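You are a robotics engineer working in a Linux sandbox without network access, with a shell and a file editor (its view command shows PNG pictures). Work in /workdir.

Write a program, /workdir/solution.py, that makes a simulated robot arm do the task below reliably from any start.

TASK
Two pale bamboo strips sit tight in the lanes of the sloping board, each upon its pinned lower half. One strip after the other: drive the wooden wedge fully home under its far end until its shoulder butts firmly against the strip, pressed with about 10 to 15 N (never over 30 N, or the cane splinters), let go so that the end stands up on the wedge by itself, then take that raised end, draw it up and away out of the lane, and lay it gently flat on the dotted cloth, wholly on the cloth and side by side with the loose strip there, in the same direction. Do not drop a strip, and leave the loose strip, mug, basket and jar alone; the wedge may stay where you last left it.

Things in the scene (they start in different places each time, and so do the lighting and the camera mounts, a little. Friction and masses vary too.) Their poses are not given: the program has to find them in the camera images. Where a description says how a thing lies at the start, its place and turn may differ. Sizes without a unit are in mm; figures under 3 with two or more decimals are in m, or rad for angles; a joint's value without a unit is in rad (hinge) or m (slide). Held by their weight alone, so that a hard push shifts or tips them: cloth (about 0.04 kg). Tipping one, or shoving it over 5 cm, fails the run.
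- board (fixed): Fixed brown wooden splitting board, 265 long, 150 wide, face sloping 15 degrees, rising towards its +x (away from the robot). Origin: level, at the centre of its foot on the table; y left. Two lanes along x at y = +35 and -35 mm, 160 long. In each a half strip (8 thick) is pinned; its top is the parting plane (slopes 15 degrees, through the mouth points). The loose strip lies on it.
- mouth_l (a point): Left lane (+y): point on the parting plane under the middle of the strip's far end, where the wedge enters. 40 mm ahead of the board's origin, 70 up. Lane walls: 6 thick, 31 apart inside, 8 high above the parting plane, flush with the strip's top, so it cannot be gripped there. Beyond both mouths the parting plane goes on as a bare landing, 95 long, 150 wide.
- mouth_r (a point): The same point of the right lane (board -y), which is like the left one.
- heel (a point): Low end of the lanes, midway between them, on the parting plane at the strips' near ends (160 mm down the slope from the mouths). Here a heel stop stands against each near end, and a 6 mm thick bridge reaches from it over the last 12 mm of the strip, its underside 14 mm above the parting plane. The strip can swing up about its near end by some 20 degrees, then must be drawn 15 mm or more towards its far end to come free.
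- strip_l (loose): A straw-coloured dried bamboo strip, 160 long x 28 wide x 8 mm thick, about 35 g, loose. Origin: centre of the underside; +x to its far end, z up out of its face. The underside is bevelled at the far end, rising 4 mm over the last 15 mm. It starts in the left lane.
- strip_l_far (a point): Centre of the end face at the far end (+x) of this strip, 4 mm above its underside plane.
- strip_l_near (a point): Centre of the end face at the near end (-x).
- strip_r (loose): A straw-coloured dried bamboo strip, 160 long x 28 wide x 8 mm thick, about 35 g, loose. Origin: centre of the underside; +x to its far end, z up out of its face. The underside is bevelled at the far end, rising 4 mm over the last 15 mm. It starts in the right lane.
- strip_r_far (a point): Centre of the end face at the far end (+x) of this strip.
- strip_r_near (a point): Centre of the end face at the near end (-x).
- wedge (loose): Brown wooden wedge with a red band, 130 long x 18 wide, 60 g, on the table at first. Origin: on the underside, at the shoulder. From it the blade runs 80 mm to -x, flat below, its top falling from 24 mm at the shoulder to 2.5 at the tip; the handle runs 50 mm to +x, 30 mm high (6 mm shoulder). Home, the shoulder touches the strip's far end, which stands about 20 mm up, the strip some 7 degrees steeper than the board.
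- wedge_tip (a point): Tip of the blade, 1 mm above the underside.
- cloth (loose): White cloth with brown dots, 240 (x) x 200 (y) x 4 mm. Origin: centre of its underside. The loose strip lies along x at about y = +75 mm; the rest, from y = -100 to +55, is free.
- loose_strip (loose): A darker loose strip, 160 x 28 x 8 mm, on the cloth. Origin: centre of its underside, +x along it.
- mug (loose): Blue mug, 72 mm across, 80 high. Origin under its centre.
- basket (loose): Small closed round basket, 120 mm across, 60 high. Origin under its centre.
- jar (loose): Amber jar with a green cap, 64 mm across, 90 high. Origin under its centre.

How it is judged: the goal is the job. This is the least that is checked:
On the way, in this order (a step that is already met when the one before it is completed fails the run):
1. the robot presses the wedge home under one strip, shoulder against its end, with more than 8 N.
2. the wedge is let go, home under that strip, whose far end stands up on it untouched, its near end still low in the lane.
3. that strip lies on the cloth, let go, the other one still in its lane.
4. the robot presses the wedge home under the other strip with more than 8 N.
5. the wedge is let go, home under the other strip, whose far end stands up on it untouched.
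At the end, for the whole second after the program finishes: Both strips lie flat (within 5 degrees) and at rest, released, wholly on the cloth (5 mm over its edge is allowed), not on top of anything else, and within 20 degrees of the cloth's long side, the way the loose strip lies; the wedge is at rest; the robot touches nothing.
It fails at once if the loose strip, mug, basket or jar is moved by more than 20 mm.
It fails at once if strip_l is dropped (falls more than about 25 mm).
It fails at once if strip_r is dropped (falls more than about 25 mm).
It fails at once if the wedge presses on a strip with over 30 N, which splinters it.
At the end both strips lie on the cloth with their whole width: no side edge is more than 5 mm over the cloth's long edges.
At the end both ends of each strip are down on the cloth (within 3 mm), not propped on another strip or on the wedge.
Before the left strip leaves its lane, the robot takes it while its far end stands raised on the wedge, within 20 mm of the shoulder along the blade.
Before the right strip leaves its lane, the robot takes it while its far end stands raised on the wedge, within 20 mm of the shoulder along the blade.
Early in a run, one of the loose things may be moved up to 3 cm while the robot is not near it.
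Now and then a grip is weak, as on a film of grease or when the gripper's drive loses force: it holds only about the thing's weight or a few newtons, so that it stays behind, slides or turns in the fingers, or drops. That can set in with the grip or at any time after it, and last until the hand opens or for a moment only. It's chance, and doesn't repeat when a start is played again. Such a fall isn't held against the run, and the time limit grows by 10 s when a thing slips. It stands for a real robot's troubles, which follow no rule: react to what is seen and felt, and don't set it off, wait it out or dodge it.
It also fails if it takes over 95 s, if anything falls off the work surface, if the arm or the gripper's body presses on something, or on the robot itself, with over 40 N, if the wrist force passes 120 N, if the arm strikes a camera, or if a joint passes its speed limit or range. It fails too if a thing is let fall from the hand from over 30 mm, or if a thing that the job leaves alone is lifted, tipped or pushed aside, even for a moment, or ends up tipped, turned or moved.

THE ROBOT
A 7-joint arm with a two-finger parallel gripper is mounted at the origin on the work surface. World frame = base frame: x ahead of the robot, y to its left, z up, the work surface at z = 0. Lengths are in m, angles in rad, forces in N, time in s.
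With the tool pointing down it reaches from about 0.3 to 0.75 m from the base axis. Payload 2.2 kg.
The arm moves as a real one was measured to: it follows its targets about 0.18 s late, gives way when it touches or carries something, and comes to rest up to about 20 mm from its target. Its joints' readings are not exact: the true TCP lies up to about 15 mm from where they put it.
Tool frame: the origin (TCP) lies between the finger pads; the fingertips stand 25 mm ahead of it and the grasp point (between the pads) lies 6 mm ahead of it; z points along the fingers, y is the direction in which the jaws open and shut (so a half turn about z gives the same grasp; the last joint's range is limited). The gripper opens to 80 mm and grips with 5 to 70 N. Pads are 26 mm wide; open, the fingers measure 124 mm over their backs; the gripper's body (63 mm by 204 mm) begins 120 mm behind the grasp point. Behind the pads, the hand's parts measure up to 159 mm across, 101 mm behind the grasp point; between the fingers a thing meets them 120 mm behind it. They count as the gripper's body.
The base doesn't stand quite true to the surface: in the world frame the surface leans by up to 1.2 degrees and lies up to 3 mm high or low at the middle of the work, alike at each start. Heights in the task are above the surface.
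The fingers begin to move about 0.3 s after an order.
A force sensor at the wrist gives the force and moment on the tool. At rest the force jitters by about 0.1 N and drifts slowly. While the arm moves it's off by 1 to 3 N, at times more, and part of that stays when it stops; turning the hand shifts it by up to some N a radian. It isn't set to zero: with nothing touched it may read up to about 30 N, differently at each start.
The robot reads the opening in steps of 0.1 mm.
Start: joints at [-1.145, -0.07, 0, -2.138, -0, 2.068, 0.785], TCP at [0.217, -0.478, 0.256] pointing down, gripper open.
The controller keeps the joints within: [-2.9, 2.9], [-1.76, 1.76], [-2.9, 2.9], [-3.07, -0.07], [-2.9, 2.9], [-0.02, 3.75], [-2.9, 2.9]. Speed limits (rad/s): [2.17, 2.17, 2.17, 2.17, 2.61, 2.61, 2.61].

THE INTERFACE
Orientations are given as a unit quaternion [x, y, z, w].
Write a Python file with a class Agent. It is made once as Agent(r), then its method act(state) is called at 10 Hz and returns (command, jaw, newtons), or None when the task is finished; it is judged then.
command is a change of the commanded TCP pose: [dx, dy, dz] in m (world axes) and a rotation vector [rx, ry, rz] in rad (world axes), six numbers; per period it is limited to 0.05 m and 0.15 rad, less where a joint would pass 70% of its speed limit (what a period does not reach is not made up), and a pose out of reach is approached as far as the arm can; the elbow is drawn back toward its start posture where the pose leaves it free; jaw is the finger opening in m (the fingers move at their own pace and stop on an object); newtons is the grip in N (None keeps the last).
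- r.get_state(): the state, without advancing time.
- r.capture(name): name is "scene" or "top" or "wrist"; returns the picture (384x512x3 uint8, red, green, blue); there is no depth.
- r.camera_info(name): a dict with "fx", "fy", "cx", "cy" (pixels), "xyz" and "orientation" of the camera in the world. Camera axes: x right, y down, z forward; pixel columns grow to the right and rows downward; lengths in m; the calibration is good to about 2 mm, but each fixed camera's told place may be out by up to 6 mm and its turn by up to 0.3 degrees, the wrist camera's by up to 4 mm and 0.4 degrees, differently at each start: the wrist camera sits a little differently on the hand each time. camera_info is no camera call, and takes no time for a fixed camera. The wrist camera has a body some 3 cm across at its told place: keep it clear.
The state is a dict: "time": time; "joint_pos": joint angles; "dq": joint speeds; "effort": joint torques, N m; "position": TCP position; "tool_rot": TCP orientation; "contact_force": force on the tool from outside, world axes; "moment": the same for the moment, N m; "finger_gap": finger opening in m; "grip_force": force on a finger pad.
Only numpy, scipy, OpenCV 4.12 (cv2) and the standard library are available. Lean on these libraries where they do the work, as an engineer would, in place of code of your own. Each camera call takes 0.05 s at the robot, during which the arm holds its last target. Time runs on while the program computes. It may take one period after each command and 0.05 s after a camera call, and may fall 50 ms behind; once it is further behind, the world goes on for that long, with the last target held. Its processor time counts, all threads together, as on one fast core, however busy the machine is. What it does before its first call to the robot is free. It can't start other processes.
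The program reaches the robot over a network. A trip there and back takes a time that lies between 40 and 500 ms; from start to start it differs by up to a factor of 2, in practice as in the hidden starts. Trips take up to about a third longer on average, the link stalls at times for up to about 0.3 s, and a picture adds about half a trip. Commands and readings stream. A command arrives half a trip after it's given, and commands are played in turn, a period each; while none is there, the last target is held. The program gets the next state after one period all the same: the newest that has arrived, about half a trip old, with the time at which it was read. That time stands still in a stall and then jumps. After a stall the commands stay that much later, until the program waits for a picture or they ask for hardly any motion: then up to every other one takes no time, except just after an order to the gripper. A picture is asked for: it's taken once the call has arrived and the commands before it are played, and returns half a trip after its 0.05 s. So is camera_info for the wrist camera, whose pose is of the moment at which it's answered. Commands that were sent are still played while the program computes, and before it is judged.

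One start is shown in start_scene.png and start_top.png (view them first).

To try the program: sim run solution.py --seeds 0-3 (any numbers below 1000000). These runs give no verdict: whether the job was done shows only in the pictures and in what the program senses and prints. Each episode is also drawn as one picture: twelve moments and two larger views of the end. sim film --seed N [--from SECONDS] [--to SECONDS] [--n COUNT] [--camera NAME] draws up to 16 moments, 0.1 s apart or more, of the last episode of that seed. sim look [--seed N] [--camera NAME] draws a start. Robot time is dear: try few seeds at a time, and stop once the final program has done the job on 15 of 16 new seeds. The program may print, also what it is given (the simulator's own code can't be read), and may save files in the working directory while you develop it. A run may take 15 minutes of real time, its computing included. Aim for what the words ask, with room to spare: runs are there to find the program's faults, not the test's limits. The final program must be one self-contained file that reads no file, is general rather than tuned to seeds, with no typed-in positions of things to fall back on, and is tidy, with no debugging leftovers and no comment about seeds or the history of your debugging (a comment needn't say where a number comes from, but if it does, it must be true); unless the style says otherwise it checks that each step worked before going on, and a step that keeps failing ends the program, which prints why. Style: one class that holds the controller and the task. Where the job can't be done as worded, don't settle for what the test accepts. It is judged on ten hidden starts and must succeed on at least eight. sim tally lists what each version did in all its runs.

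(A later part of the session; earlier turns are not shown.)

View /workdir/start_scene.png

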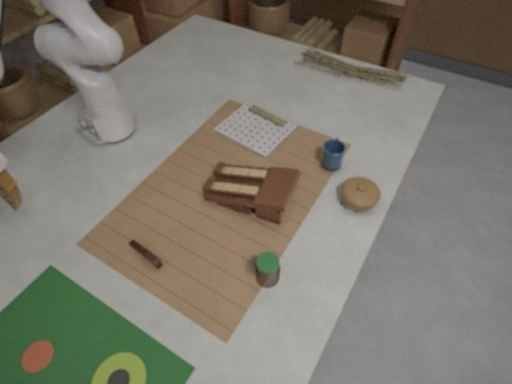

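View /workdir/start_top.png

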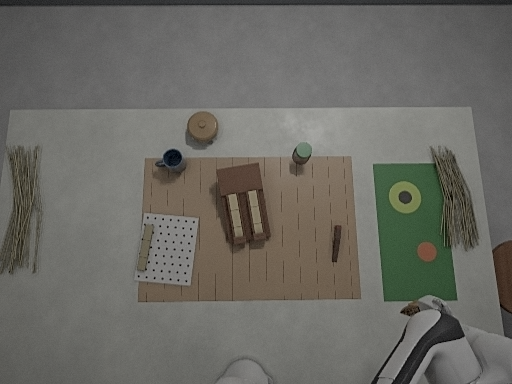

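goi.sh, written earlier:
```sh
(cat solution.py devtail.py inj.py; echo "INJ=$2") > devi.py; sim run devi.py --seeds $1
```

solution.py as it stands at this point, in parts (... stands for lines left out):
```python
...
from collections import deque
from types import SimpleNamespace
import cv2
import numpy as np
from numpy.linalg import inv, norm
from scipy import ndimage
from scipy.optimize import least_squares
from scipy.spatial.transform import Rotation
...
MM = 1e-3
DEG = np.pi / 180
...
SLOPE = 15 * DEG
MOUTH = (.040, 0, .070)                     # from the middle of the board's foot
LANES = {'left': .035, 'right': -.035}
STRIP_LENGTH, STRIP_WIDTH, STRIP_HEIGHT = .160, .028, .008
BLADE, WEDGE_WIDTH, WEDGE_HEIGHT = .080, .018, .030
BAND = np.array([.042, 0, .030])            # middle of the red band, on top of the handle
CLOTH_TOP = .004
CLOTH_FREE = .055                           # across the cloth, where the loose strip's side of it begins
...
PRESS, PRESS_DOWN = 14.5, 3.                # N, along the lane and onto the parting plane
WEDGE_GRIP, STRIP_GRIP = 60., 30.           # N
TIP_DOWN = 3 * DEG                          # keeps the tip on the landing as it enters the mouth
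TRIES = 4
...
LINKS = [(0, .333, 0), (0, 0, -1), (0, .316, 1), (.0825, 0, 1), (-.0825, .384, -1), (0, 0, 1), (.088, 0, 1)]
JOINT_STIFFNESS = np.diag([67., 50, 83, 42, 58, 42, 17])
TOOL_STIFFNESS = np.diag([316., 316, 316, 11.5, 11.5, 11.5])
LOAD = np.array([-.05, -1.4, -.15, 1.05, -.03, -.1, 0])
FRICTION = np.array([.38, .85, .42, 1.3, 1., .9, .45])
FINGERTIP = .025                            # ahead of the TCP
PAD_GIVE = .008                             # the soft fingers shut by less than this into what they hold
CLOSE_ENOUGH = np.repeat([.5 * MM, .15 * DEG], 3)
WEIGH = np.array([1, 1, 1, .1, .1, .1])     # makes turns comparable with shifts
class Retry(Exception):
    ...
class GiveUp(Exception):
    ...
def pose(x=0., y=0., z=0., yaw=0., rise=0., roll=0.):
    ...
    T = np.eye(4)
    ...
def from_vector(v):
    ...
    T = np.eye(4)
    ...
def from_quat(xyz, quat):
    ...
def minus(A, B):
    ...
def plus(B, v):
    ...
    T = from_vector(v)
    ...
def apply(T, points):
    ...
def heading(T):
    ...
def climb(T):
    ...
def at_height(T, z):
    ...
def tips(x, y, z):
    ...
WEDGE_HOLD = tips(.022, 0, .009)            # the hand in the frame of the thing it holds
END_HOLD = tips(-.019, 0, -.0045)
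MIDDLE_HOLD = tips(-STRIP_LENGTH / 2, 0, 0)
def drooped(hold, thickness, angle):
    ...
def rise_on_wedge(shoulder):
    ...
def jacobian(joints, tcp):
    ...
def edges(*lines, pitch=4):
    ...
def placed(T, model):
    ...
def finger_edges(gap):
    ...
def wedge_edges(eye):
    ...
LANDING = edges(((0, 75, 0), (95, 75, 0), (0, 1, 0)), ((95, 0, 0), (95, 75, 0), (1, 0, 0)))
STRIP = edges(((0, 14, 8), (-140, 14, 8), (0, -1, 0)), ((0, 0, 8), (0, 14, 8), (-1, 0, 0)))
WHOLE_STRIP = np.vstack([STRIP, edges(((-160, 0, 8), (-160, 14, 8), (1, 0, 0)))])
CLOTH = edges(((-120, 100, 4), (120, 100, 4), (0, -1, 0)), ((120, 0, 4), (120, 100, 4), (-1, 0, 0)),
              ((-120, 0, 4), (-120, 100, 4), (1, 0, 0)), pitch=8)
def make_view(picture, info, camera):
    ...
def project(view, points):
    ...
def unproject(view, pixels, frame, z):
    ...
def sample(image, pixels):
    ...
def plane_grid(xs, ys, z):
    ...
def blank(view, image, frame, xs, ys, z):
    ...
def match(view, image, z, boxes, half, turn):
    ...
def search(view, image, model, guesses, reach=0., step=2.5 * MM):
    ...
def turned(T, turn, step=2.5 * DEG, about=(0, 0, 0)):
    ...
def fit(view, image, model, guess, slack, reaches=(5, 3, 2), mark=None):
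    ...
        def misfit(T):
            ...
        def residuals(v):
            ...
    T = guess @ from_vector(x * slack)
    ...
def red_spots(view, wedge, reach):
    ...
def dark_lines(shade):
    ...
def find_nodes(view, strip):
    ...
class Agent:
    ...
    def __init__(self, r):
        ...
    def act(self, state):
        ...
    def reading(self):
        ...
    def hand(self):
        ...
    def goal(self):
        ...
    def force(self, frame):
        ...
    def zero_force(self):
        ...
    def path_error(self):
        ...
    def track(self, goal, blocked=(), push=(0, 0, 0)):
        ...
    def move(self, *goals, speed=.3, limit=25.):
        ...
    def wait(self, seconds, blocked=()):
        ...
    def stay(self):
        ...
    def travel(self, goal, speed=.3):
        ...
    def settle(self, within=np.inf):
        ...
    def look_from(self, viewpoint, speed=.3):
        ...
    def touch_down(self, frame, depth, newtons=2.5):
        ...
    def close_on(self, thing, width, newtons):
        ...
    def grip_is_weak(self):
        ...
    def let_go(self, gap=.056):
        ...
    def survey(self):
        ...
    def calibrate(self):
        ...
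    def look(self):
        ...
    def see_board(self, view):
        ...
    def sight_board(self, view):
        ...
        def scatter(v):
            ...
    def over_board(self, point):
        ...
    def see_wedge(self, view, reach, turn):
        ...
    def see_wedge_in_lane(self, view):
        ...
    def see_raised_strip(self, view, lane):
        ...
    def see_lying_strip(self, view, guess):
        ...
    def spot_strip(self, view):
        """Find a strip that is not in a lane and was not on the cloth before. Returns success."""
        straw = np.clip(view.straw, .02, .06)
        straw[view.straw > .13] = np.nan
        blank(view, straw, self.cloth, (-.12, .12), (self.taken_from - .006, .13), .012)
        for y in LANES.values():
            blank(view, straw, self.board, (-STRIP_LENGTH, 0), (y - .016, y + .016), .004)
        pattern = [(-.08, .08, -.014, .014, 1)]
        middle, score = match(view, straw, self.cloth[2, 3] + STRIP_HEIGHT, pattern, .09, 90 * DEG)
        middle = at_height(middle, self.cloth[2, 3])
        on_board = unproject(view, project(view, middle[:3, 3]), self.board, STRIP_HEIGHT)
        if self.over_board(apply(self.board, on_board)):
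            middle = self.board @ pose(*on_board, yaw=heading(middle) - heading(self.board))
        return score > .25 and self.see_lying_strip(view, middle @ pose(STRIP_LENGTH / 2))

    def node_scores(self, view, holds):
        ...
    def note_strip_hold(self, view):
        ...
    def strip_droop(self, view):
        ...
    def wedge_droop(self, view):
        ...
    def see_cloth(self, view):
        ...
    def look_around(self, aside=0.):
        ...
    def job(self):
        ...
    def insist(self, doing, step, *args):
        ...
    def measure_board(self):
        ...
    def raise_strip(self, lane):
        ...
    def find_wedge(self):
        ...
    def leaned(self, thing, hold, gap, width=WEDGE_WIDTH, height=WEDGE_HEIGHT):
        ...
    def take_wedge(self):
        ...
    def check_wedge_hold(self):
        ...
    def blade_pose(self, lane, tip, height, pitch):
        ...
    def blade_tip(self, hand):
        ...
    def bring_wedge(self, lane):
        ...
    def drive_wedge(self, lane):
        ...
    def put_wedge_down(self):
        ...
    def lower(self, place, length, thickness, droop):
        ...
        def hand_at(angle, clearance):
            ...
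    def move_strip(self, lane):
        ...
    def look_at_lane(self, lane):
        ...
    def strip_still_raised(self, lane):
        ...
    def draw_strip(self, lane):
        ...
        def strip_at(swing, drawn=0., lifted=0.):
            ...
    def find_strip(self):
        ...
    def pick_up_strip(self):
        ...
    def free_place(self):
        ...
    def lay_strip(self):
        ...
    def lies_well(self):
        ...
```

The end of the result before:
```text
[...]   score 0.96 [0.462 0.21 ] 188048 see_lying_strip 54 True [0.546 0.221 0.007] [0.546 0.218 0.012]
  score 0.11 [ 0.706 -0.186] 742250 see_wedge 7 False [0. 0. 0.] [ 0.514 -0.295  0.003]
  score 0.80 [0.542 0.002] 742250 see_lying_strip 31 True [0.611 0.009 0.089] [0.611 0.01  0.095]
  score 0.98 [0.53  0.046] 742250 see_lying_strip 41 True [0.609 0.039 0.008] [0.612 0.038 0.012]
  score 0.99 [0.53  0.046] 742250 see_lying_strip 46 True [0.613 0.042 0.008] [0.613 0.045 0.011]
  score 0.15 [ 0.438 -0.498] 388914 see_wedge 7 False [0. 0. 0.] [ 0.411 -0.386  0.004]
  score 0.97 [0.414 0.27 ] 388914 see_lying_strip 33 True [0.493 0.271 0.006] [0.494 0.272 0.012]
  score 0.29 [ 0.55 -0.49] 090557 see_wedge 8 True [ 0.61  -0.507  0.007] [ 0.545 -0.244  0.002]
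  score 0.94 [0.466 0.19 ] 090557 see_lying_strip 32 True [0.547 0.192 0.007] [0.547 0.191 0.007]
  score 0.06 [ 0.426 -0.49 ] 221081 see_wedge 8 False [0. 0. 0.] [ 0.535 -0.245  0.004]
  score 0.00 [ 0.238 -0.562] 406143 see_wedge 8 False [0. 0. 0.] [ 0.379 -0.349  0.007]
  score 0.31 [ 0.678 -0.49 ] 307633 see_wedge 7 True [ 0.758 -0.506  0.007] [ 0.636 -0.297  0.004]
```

```bash
cd /workdir && sed -i 's/return score > .25 and/return score > .45 and/' solution.py && sh goi.sh 202 "[('lay_strip',1)]"; sh goi.sh 12 "[('lay_strip',5)]"
```

```text
seed 202: ran (69.2 s, 0.56 s of it while the program computed)
  peaks (forces smoothed over 0.04 s; joint_speed as a share of its limit): {'wrist_N': 14.92, 'joint_speed': 0.4}
  printed:
    wd 0.0 wd 0.1 wd -0.0 sd 0 INJECT lay_strip 26.7333
    29 s, moving the left strip: it slipped out of the fingers
    laid 34s [-72.8  86.9 -71.   88.7] [-386.8 -397.1 -358.8 -369.2] [-6.5 -6.8 -6.  -6.3]
    41 s, moving the left strip: the fingers shut to 14 mm, not 28
    laid 47s [-73.   86.7 -71.1  88.6] [-386.4 -397.2 -358.4 -369.3] [-6.5 -6.8 -6.  -6.3]
    54 s, moving the left strip: the fingers shut to 17 mm, not 28
    laid 61s [-72.8  86.9 -71.   88.7] [-386.8 -396.9 -358.8 -369. ] [-6.5 -6.8 -6.  -6.3]
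    68 s, moving the left strip: the fingers shut to 11 mm, not 28
    Stopped: moving the left strip failed 4 times
    d/r_119063.pkl twist [ 0.2 -0.2  2. ]
seed 202 drawn, picture: /workdir/pics/film_37_202.png
1 run
seed 12: ran (73.41 s, 0.51 s of it while the program computed)
  peaks (forces smoothed over 0.04 s; joint_speed as a share of its limit): {'wrist_N': 14.78, 'joint_speed': 0.41}
  printed:
    wd 0.0 wd 0.1 wd -0.0 sd -9 INJECT lay_strip 27.725
    29 s, moving the left strip: it slipped out of the fingers
    laid 33s [-93.9  65.1 -97.1  61.9] [-128.7 -110.5 -100.9  -82.6] [1.8 1.  1.6 0.7]
    sd 0 laid 44s [-79.7  80.3 -79.8  80.2] [ 3.3  3.6 31.3 31.6] [4.1 4.1 4.1 4.1]
    wd 0.0 wd 0.0 wd 0.1 sd 1 sd 1 laid 72s [-80.9  79.1 -80.4  79.6] [-46.1 -49.1 -18.1 -21.1] [4.1 4.1 4.1 4.1]
    Both strips lie on the cloth.
    d/r_221081.pkl twist [ 0.2 -0.6  2.1]
seed 12 drawn, picture: /workdir/pics/film_38_12.png
1 run
```

```bash
cd /workdir && python3 show.py 221081 p 9 10 11; cp m.png m2.png; python3 show.py 119063 p 9 10 11 12 13 14; python3 show.py 119063 l 24 29.5;python3 show.py 119063 l 36 41|awk 'NR%3==0'
```

View /workdir/m.png

View /workdir/m2.png

```text
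9 22.6 see_board 0.92 [ 575.3   50.4   78.0] [ -7.3 -15.1   0.7]
9 22.6 see_raised_strip 0.96 [ 428.3  104.1   37.5] [ -7.0 -23.0   0.7]
9 22.1 see_board 0.99 [ 665.5 -166.0   76.0] [  4.8 -15.1  -1.0]
9 22.1 see_raised_strip 0.96 [ 510.3 -144.1   34.1] [  4.2 -23.0  -0.9]
12 30.3 see_board 0.96 [ 665.6 -166.0   76.0] [  4.9 -15.1  -1.0]
12 30.3 see_raised_strip 0.41 [ 521.9 -142.4   37.2] [  2.7 -26.6  -0.5]
13 32.1 see_lying_strip 0.69 [670.7 -77.3   6.1] [ 6.4  0.0 -0.0]
14 33.9 see_lying_strip 0.80 [670.2 -71.5   6.2] [ 6.8  0.0  0.0]
24.0 draw_strip/close_on        [-19.4  33.5  14.7] [-1.1  0.4 -0.4 -0.1  0.1 -0.1] [-0.1  0.2  0.1] 44.0 0
24.1 draw_strip/close_on        [-19.3  33.5  14.7] [-1.1  0.5 -0.4 -0.1  0.1 -0.1] [-0.1  0.2  0.2] 38.5 0
24.2 draw_strip/close_on        [-19.3  33.6  14.7] [-1.1  0.5 -0.4 -0.1  0.1 -0.1] [-0.1  0.3 -0.0] 29.1 0
24.6 draw_strip/move            [-19.3  33.7  14.7] [-0.9  0.6 -0.7 -0.1  0.2 -0.1] [ 0.1  0.1 -0.2] 25.4 30
24.7 draw_strip/move            [-19.3  33.7  14.7] [-0.5  0.6 -1.5 -0.1  0.6 -0.1] [ 0.1  0.1 -0.3] 25.4 30
24.8 draw_strip/move            [-19.2  33.7  14.7] [ 0.1  0.6 -2.8 -0.1  1.2 -0.1] [-0.1  0.1 -0.3] 25.4 30
24.9 draw_strip/move            [-19.1  33.7  14.8] [ 1.0  0.6 -4.4 -0.0  1.8 -0.2] [-0.5  0.2 -0.5] 25.4 30
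25.0 draw_strip/move            [-18.5  33.5  15.1] [ 2.4  0.4 -6.0 -0.0  2.5 -0.2] [-0.6  0.5 -0.0] 25.4 30
25.1 draw_strip/move            [-17.7  33.3  15.5] [ 4.0  0.2 -7.7  0.0  2.9 -0.2] [-0.6  0.4 -0.1] 25.4 30
25.2 draw_strip/move            [-17.5  33.2  15.9] [ 1.2  0.0 -8.9  0.1  2.7 -0.2] [-0.6  0.2  0.6] 25.4 30
25.3 draw_strip/move            [-17.4  33.0  17.4] [-4.3 -0.1 -8.6  0.2  1.8 -0.2] [-0.8  0.5  1.0] 25.4 30
25.4 draw_strip/move            [-17.6  32.8  19.4] [-9.8 -0.2 -7.7  0.2  1.0 -0.2] [-1.4  0.3  1.2] 25.4 30
25.5 draw_strip/move            [-16.8  32.4  21.7] [-13.5  -0.6  -6.3   0.2   0.5  -0.2] [-0.0  0.6  1.0] 25.4 30
25.6 draw_strip/move            [-15.1  32.2  22.9] [-15.1  -0.7  -5.9   0.2   0.4  -0.2] [-0.8  0.3  0.6] 25.4 30
25.7 draw_strip/move            [-11.1  32.7  24.8] [-13.5  -0.3  -4.4   0.2   0.2  -0.0] [-0.0  0.1 -0.5] 25.4 30
25.8 draw_strip/move            [-6.4 33.2 27.2] [-9.6  0.2 -2.2  0.3  0.0  0.2] [-0.1  0.4 -0.4] 25.4 30
25.9 draw_strip/move            [-2.1 33.6 29.5] [-5.8  0.5 -3.1  0.3 -0.3  0.3] [-0.1  0.4 -0.3] 25.4 30
26.0 draw_strip/move            [  1.0  33.7  31.0] [-3.6  0.7 -9.1  0.3 -0.8  0.4] [ 0.1 -0.0  0.2] 25.4 30
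26.1 draw_strip/move            [  2.8  33.7  31.7] [ -2.9   0.7 -17.4   0.3  -1.4   0.4] [ 0.3 -0.1 -0.2] 25.4 30
26.2 draw_strip/move            [  3.9  33.4  32.4] [ -2.6   0.5 -24.2   0.3  -1.8   0.4] [-0.0 -0.2 -0.3] 25.4 30
26.3 draw_strip/move            [  5.1  33.1  34.3] [ -1.6   0.1 -25.5   0.3  -1.6   0.4] [ 0.1 -0.0 -0.6] 25.4 30
26.4 draw_strip/wait            [  6.3  32.9  38.8] [ -0.1  -0.1 -21.0   0.4  -1.1   0.5] [ 0.1  0.3 -1.2] 25.4 30
26.5 draw_strip/wait            [  8.2  32.8  46.6] [  1.9  -0.2 -13.1   0.4  -0.7   0.5] [-0.5  0.7 -0.6] 25.4 30
26.6 draw_strip/wait            [ 10.0  32.8  55.3] [ 3.8 -0.2 -4.4  0.4 -0.4  0.5] [-0.2  0.2  0.6] 25.4 30
26.9 travel/move                [  63.9 -443.3  123.9] [ 4.0 -0.7 -0.1  0.2 -0.4  0.5] [ 0.0  0.5 -0.2] 25.4 30
27.0 travel/move                [  63.8 -443.4  123.8] [ 4.2 -8.9 -2.6  0.2 -0.8  0.4] [-0.2  0.3 -0.0] 25.4 30
27.1 travel/move                [  63.7 -443.6  123.8] [  4.7 -22.6  -5.8   0.2  -1.5   0.2] [-0.1  0.4  0.1] 25.4 30
27.2 travel/move                [  63.6 -443.6  123.7] [  5.3 -40.6 -10.1   0.1  -2.4  -0.1] [ 0.0 -0.0 -0.2] 25.4 30
27.3 travel/move                [  63.4 -441.4  123.9] [  6.2 -60.2 -14.9  -0.0  -3.3  -0.4] [-0.2 -0.5 -0.3] 25.4 30
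27.4 travel/move                [  63.1 -433.4  125.2] [  7.1 -77.1 -19.5  -0.1  -4.1  -0.6] [-0.2 -1.0 -0.7] 30.5 0
27.5 travel/move                [  63.3 -418.3  128.3] [  8.9 -90.5 -17.9  -0.1  -4.9  -0.7] [-0.4 -0.2 -0.5] 31.8 0
27.6 travel/move                [  63.4 -397.5  133.0] [  10.7 -100.3  -13.5   -0.0   -5.5   -0.8] [-0.8  0.4 -0.5] 32.0 0
27.7 travel/move                [  62.7 -372.7  138.7] [  11.8 -107.6   -8.1    0.1   -6.0   -0.9] [-0.4  0.1  0.5] 25.8 0
27.8 move_strip/let_go          [   3.2  129.6   84.3] [ 0.0  0.0  0.0  0.0 -0.0  0.0] [-0.7 -0.3  0.1] 16.2 0
27.9 move_strip/let_go          [ -1.8 158.3  88.9] [-4.3 28.7  4.6 -0.0  1.6  0.4] [ 0.5 -0.2  0.6] 6.4 0
28.0 move_strip/let_go          [ -7.8 188.6  91.6] [-9.7 59.0  7.3  0.0  3.2  0.8] [-0.1  2.9  0.3] 0.8 0
28.1 move_strip/let_go          [ -8.3 203.6  93.0] [-10.0  73.9   8.7   0.3   3.3   1.3] [ 0.3  6.1  0.5] 0.4 0
28.2 move_strip/let_go          [ -3.4 186.1  93.6] [-5.6 56.4  9.3  0.4  2.2  0.7] [ 0.5  3.7  0.2] 0.4 0
28.3 move_strip/let_go          [   1.6  152.6   93.4] [-1.4 22.9  9.0  0.3  0.7  0.1] [-0.3 -2.3  0.6] 6.6 0
28.4 move_strip/let_go          [   2.1  127.4   91.9] [-1.2 -2.1  7.5 -0.2 -0.1 -0.4] [-0.4 -2.0 -0.4] 16.1 0
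28.5 move_strip/let_go          [   2.9  120.2   91.1] [-0.5 -9.2  6.7 -0.4 -0.4 -0.6] [-0.2 -0.5 -0.1] 27.0 0
28.6 look_at_lane/move          [   4.5  122.6   91.4] [ 1.5 -4.6  8.1 -0.4 -0.8 -0.3] [-0.0 -0.1  0.1] 37.0 0
28.7 look_at_lane/move          [   5.4  125.3   91.5] [ 3.6  4.0 11.0 -0.3 -1.2  0.0] [ 0.2  0.6  0.3] 42.7 0
28.8 look_at_lane/move          [   5.7  127.3   91.5] [ 6.0 15.0 15.2 -0.1 -1.6  0.3] [ 0.1  0.8  0.1] 43.9 0
28.9 look_at_lane/move          [   5.6  127.4   91.1] [ 8.4 26.3 20.0 -0.0 -2.2  0.5] [ 0.1  0.5  0.5] 44.0 0
29.0 look_at_lane/move          [   5.3  125.3   89.4] [10.9 36.6 24.2  0.0 -2.7  0.4] [ 0.3  0.5  0.4] 44.0 0
29.1 look_at_lane/move          [   3.9  119.7   86.0] [12.6 43.8 26.7  0.1 -3.0  0.3] [-0.3  0.4 -0.2] 50.2 0
29.2 look_at_lane/move          [   0.7  110.9   80.8] [12.4 47.5 27.4  0.1 -3.0  0.4] [-0.1  0.8 -0.2] 55.2 0
29.3 look_at_lane/move          [-3.8 98.3 74.2] [10.8 46.0 26.1  0.1 -2.7  0.3] [-0.4  0.6  0.6] 55.9 0
29.4 look_at_lane/move          [-7.6 86.0 68.4] [ 9.3 42.8 24.5  0.0 -2.4  0.3] [-0.4  0.2  0.2] 56.0 0
36.2 pick_up_strip/move         [-72.1 106.4  -3.5] [ 2.6  2.9 11.9  2.7 -0.0 -0.4] [ 0.1  0.1  0.3] 40.0 0
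36.5 pick_up_strip/move         [-75.3 108.3 -10.7] [ 1.7 10.0 14.2  0.5 -0.0  0.2] [-0.2  1.1  0.2] 40.0 0
36.8 settle/wait                [-79.4 100.9 -21.8] [-1.7  3.6  5.1  0.4  0.1  0.1] [-0.8  3.2  2.9] 40.0 2
37.1 pick_up_strip/settle       [-80.0 101.4 -24.8] [-2.3  4.0  2.1  0.5  0.0  0.1] [-0.3  1.3  1.3] 40.0 1
37.4 pick_up_strip/settle       [-80.0 101.3 -24.8] [-2.4  4.0  2.1  0.5  0.1  0.2] [-0.6  1.8  0.9] 40.0 1
37.7 pick_up_strip/settle       [-80.0 101.3 -24.8] [-2.4  3.9  2.1  0.4  0.1  0.2] [-0.8  2.7  1.6] 40.0 1
38.0 pick_up_strip/settle       [-79.9 101.2 -24.9] [-2.3  3.9  2.0  0.3  0.1  0.2] [-1.3  3.6  2.4] 40.0 2
38.3 pick_up_strip/settle       [-79.9 101.1 -24.9] [-2.3  3.8  2.0  0.3  0.1  0.2] [-1.9  4.4  3.1] 40.0 2
38.6 pick_up_strip/settle       [-79.9 101.0 -25.0] [-2.3  3.8  1.9  0.2  0.1  0.2] [-2.6  5.3  3.5] 40.0 3
38.9 pick_up_strip/touch_down   [-79.9 101.0 -25.0] [-1.2  5.5  5.9  0.2  0.1  0.2] [-0.1  0.7  0.5] 40.0 3
39.2 pick_up_strip/move         [-79.4 100.9 -26.1] [-2.5  3.1 -1.7  0.1  0.1  0.2] [-0.2  2.0  2.5] 40.0 4
39.5 pick_up_strip/close_on     [-78.1 101.3 -28.1] [-1.2  3.4 -3.8 -0.0  0.1  0.2] [-1.5  0.2 -1.4] 40.0 3
39.8 pick_up_strip/close_on     [-76.2  98.5 -26.9] [ 0.7  0.7 -2.6 -0.1 -0.2 -0.2] [ 0.2 -2.4 -3.0] 33.8 2
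40.1 move_strip/let_go          [-70.0  88.9 -23.0] [ 1.2 -1.6  0.8 -0.1 -0.1 -0.1] [ 2.8 -5.8 -3.8] 4.4 0
40.4 move_strip/let_go          [-69.7  89.2 -22.9] [ 1.5 -1.3  0.8 -0.1 -0.2 -0.1] [ 2.9 -5.4 -4.0] 0.4 0
40.7 move_strip/let_go          [-70.1  94.2 -24.3] [ 1.1  3.6 -0.5  0.2 -0.1  0.2] [ 1.3 -1.0 -5.9] 25.2 2
```

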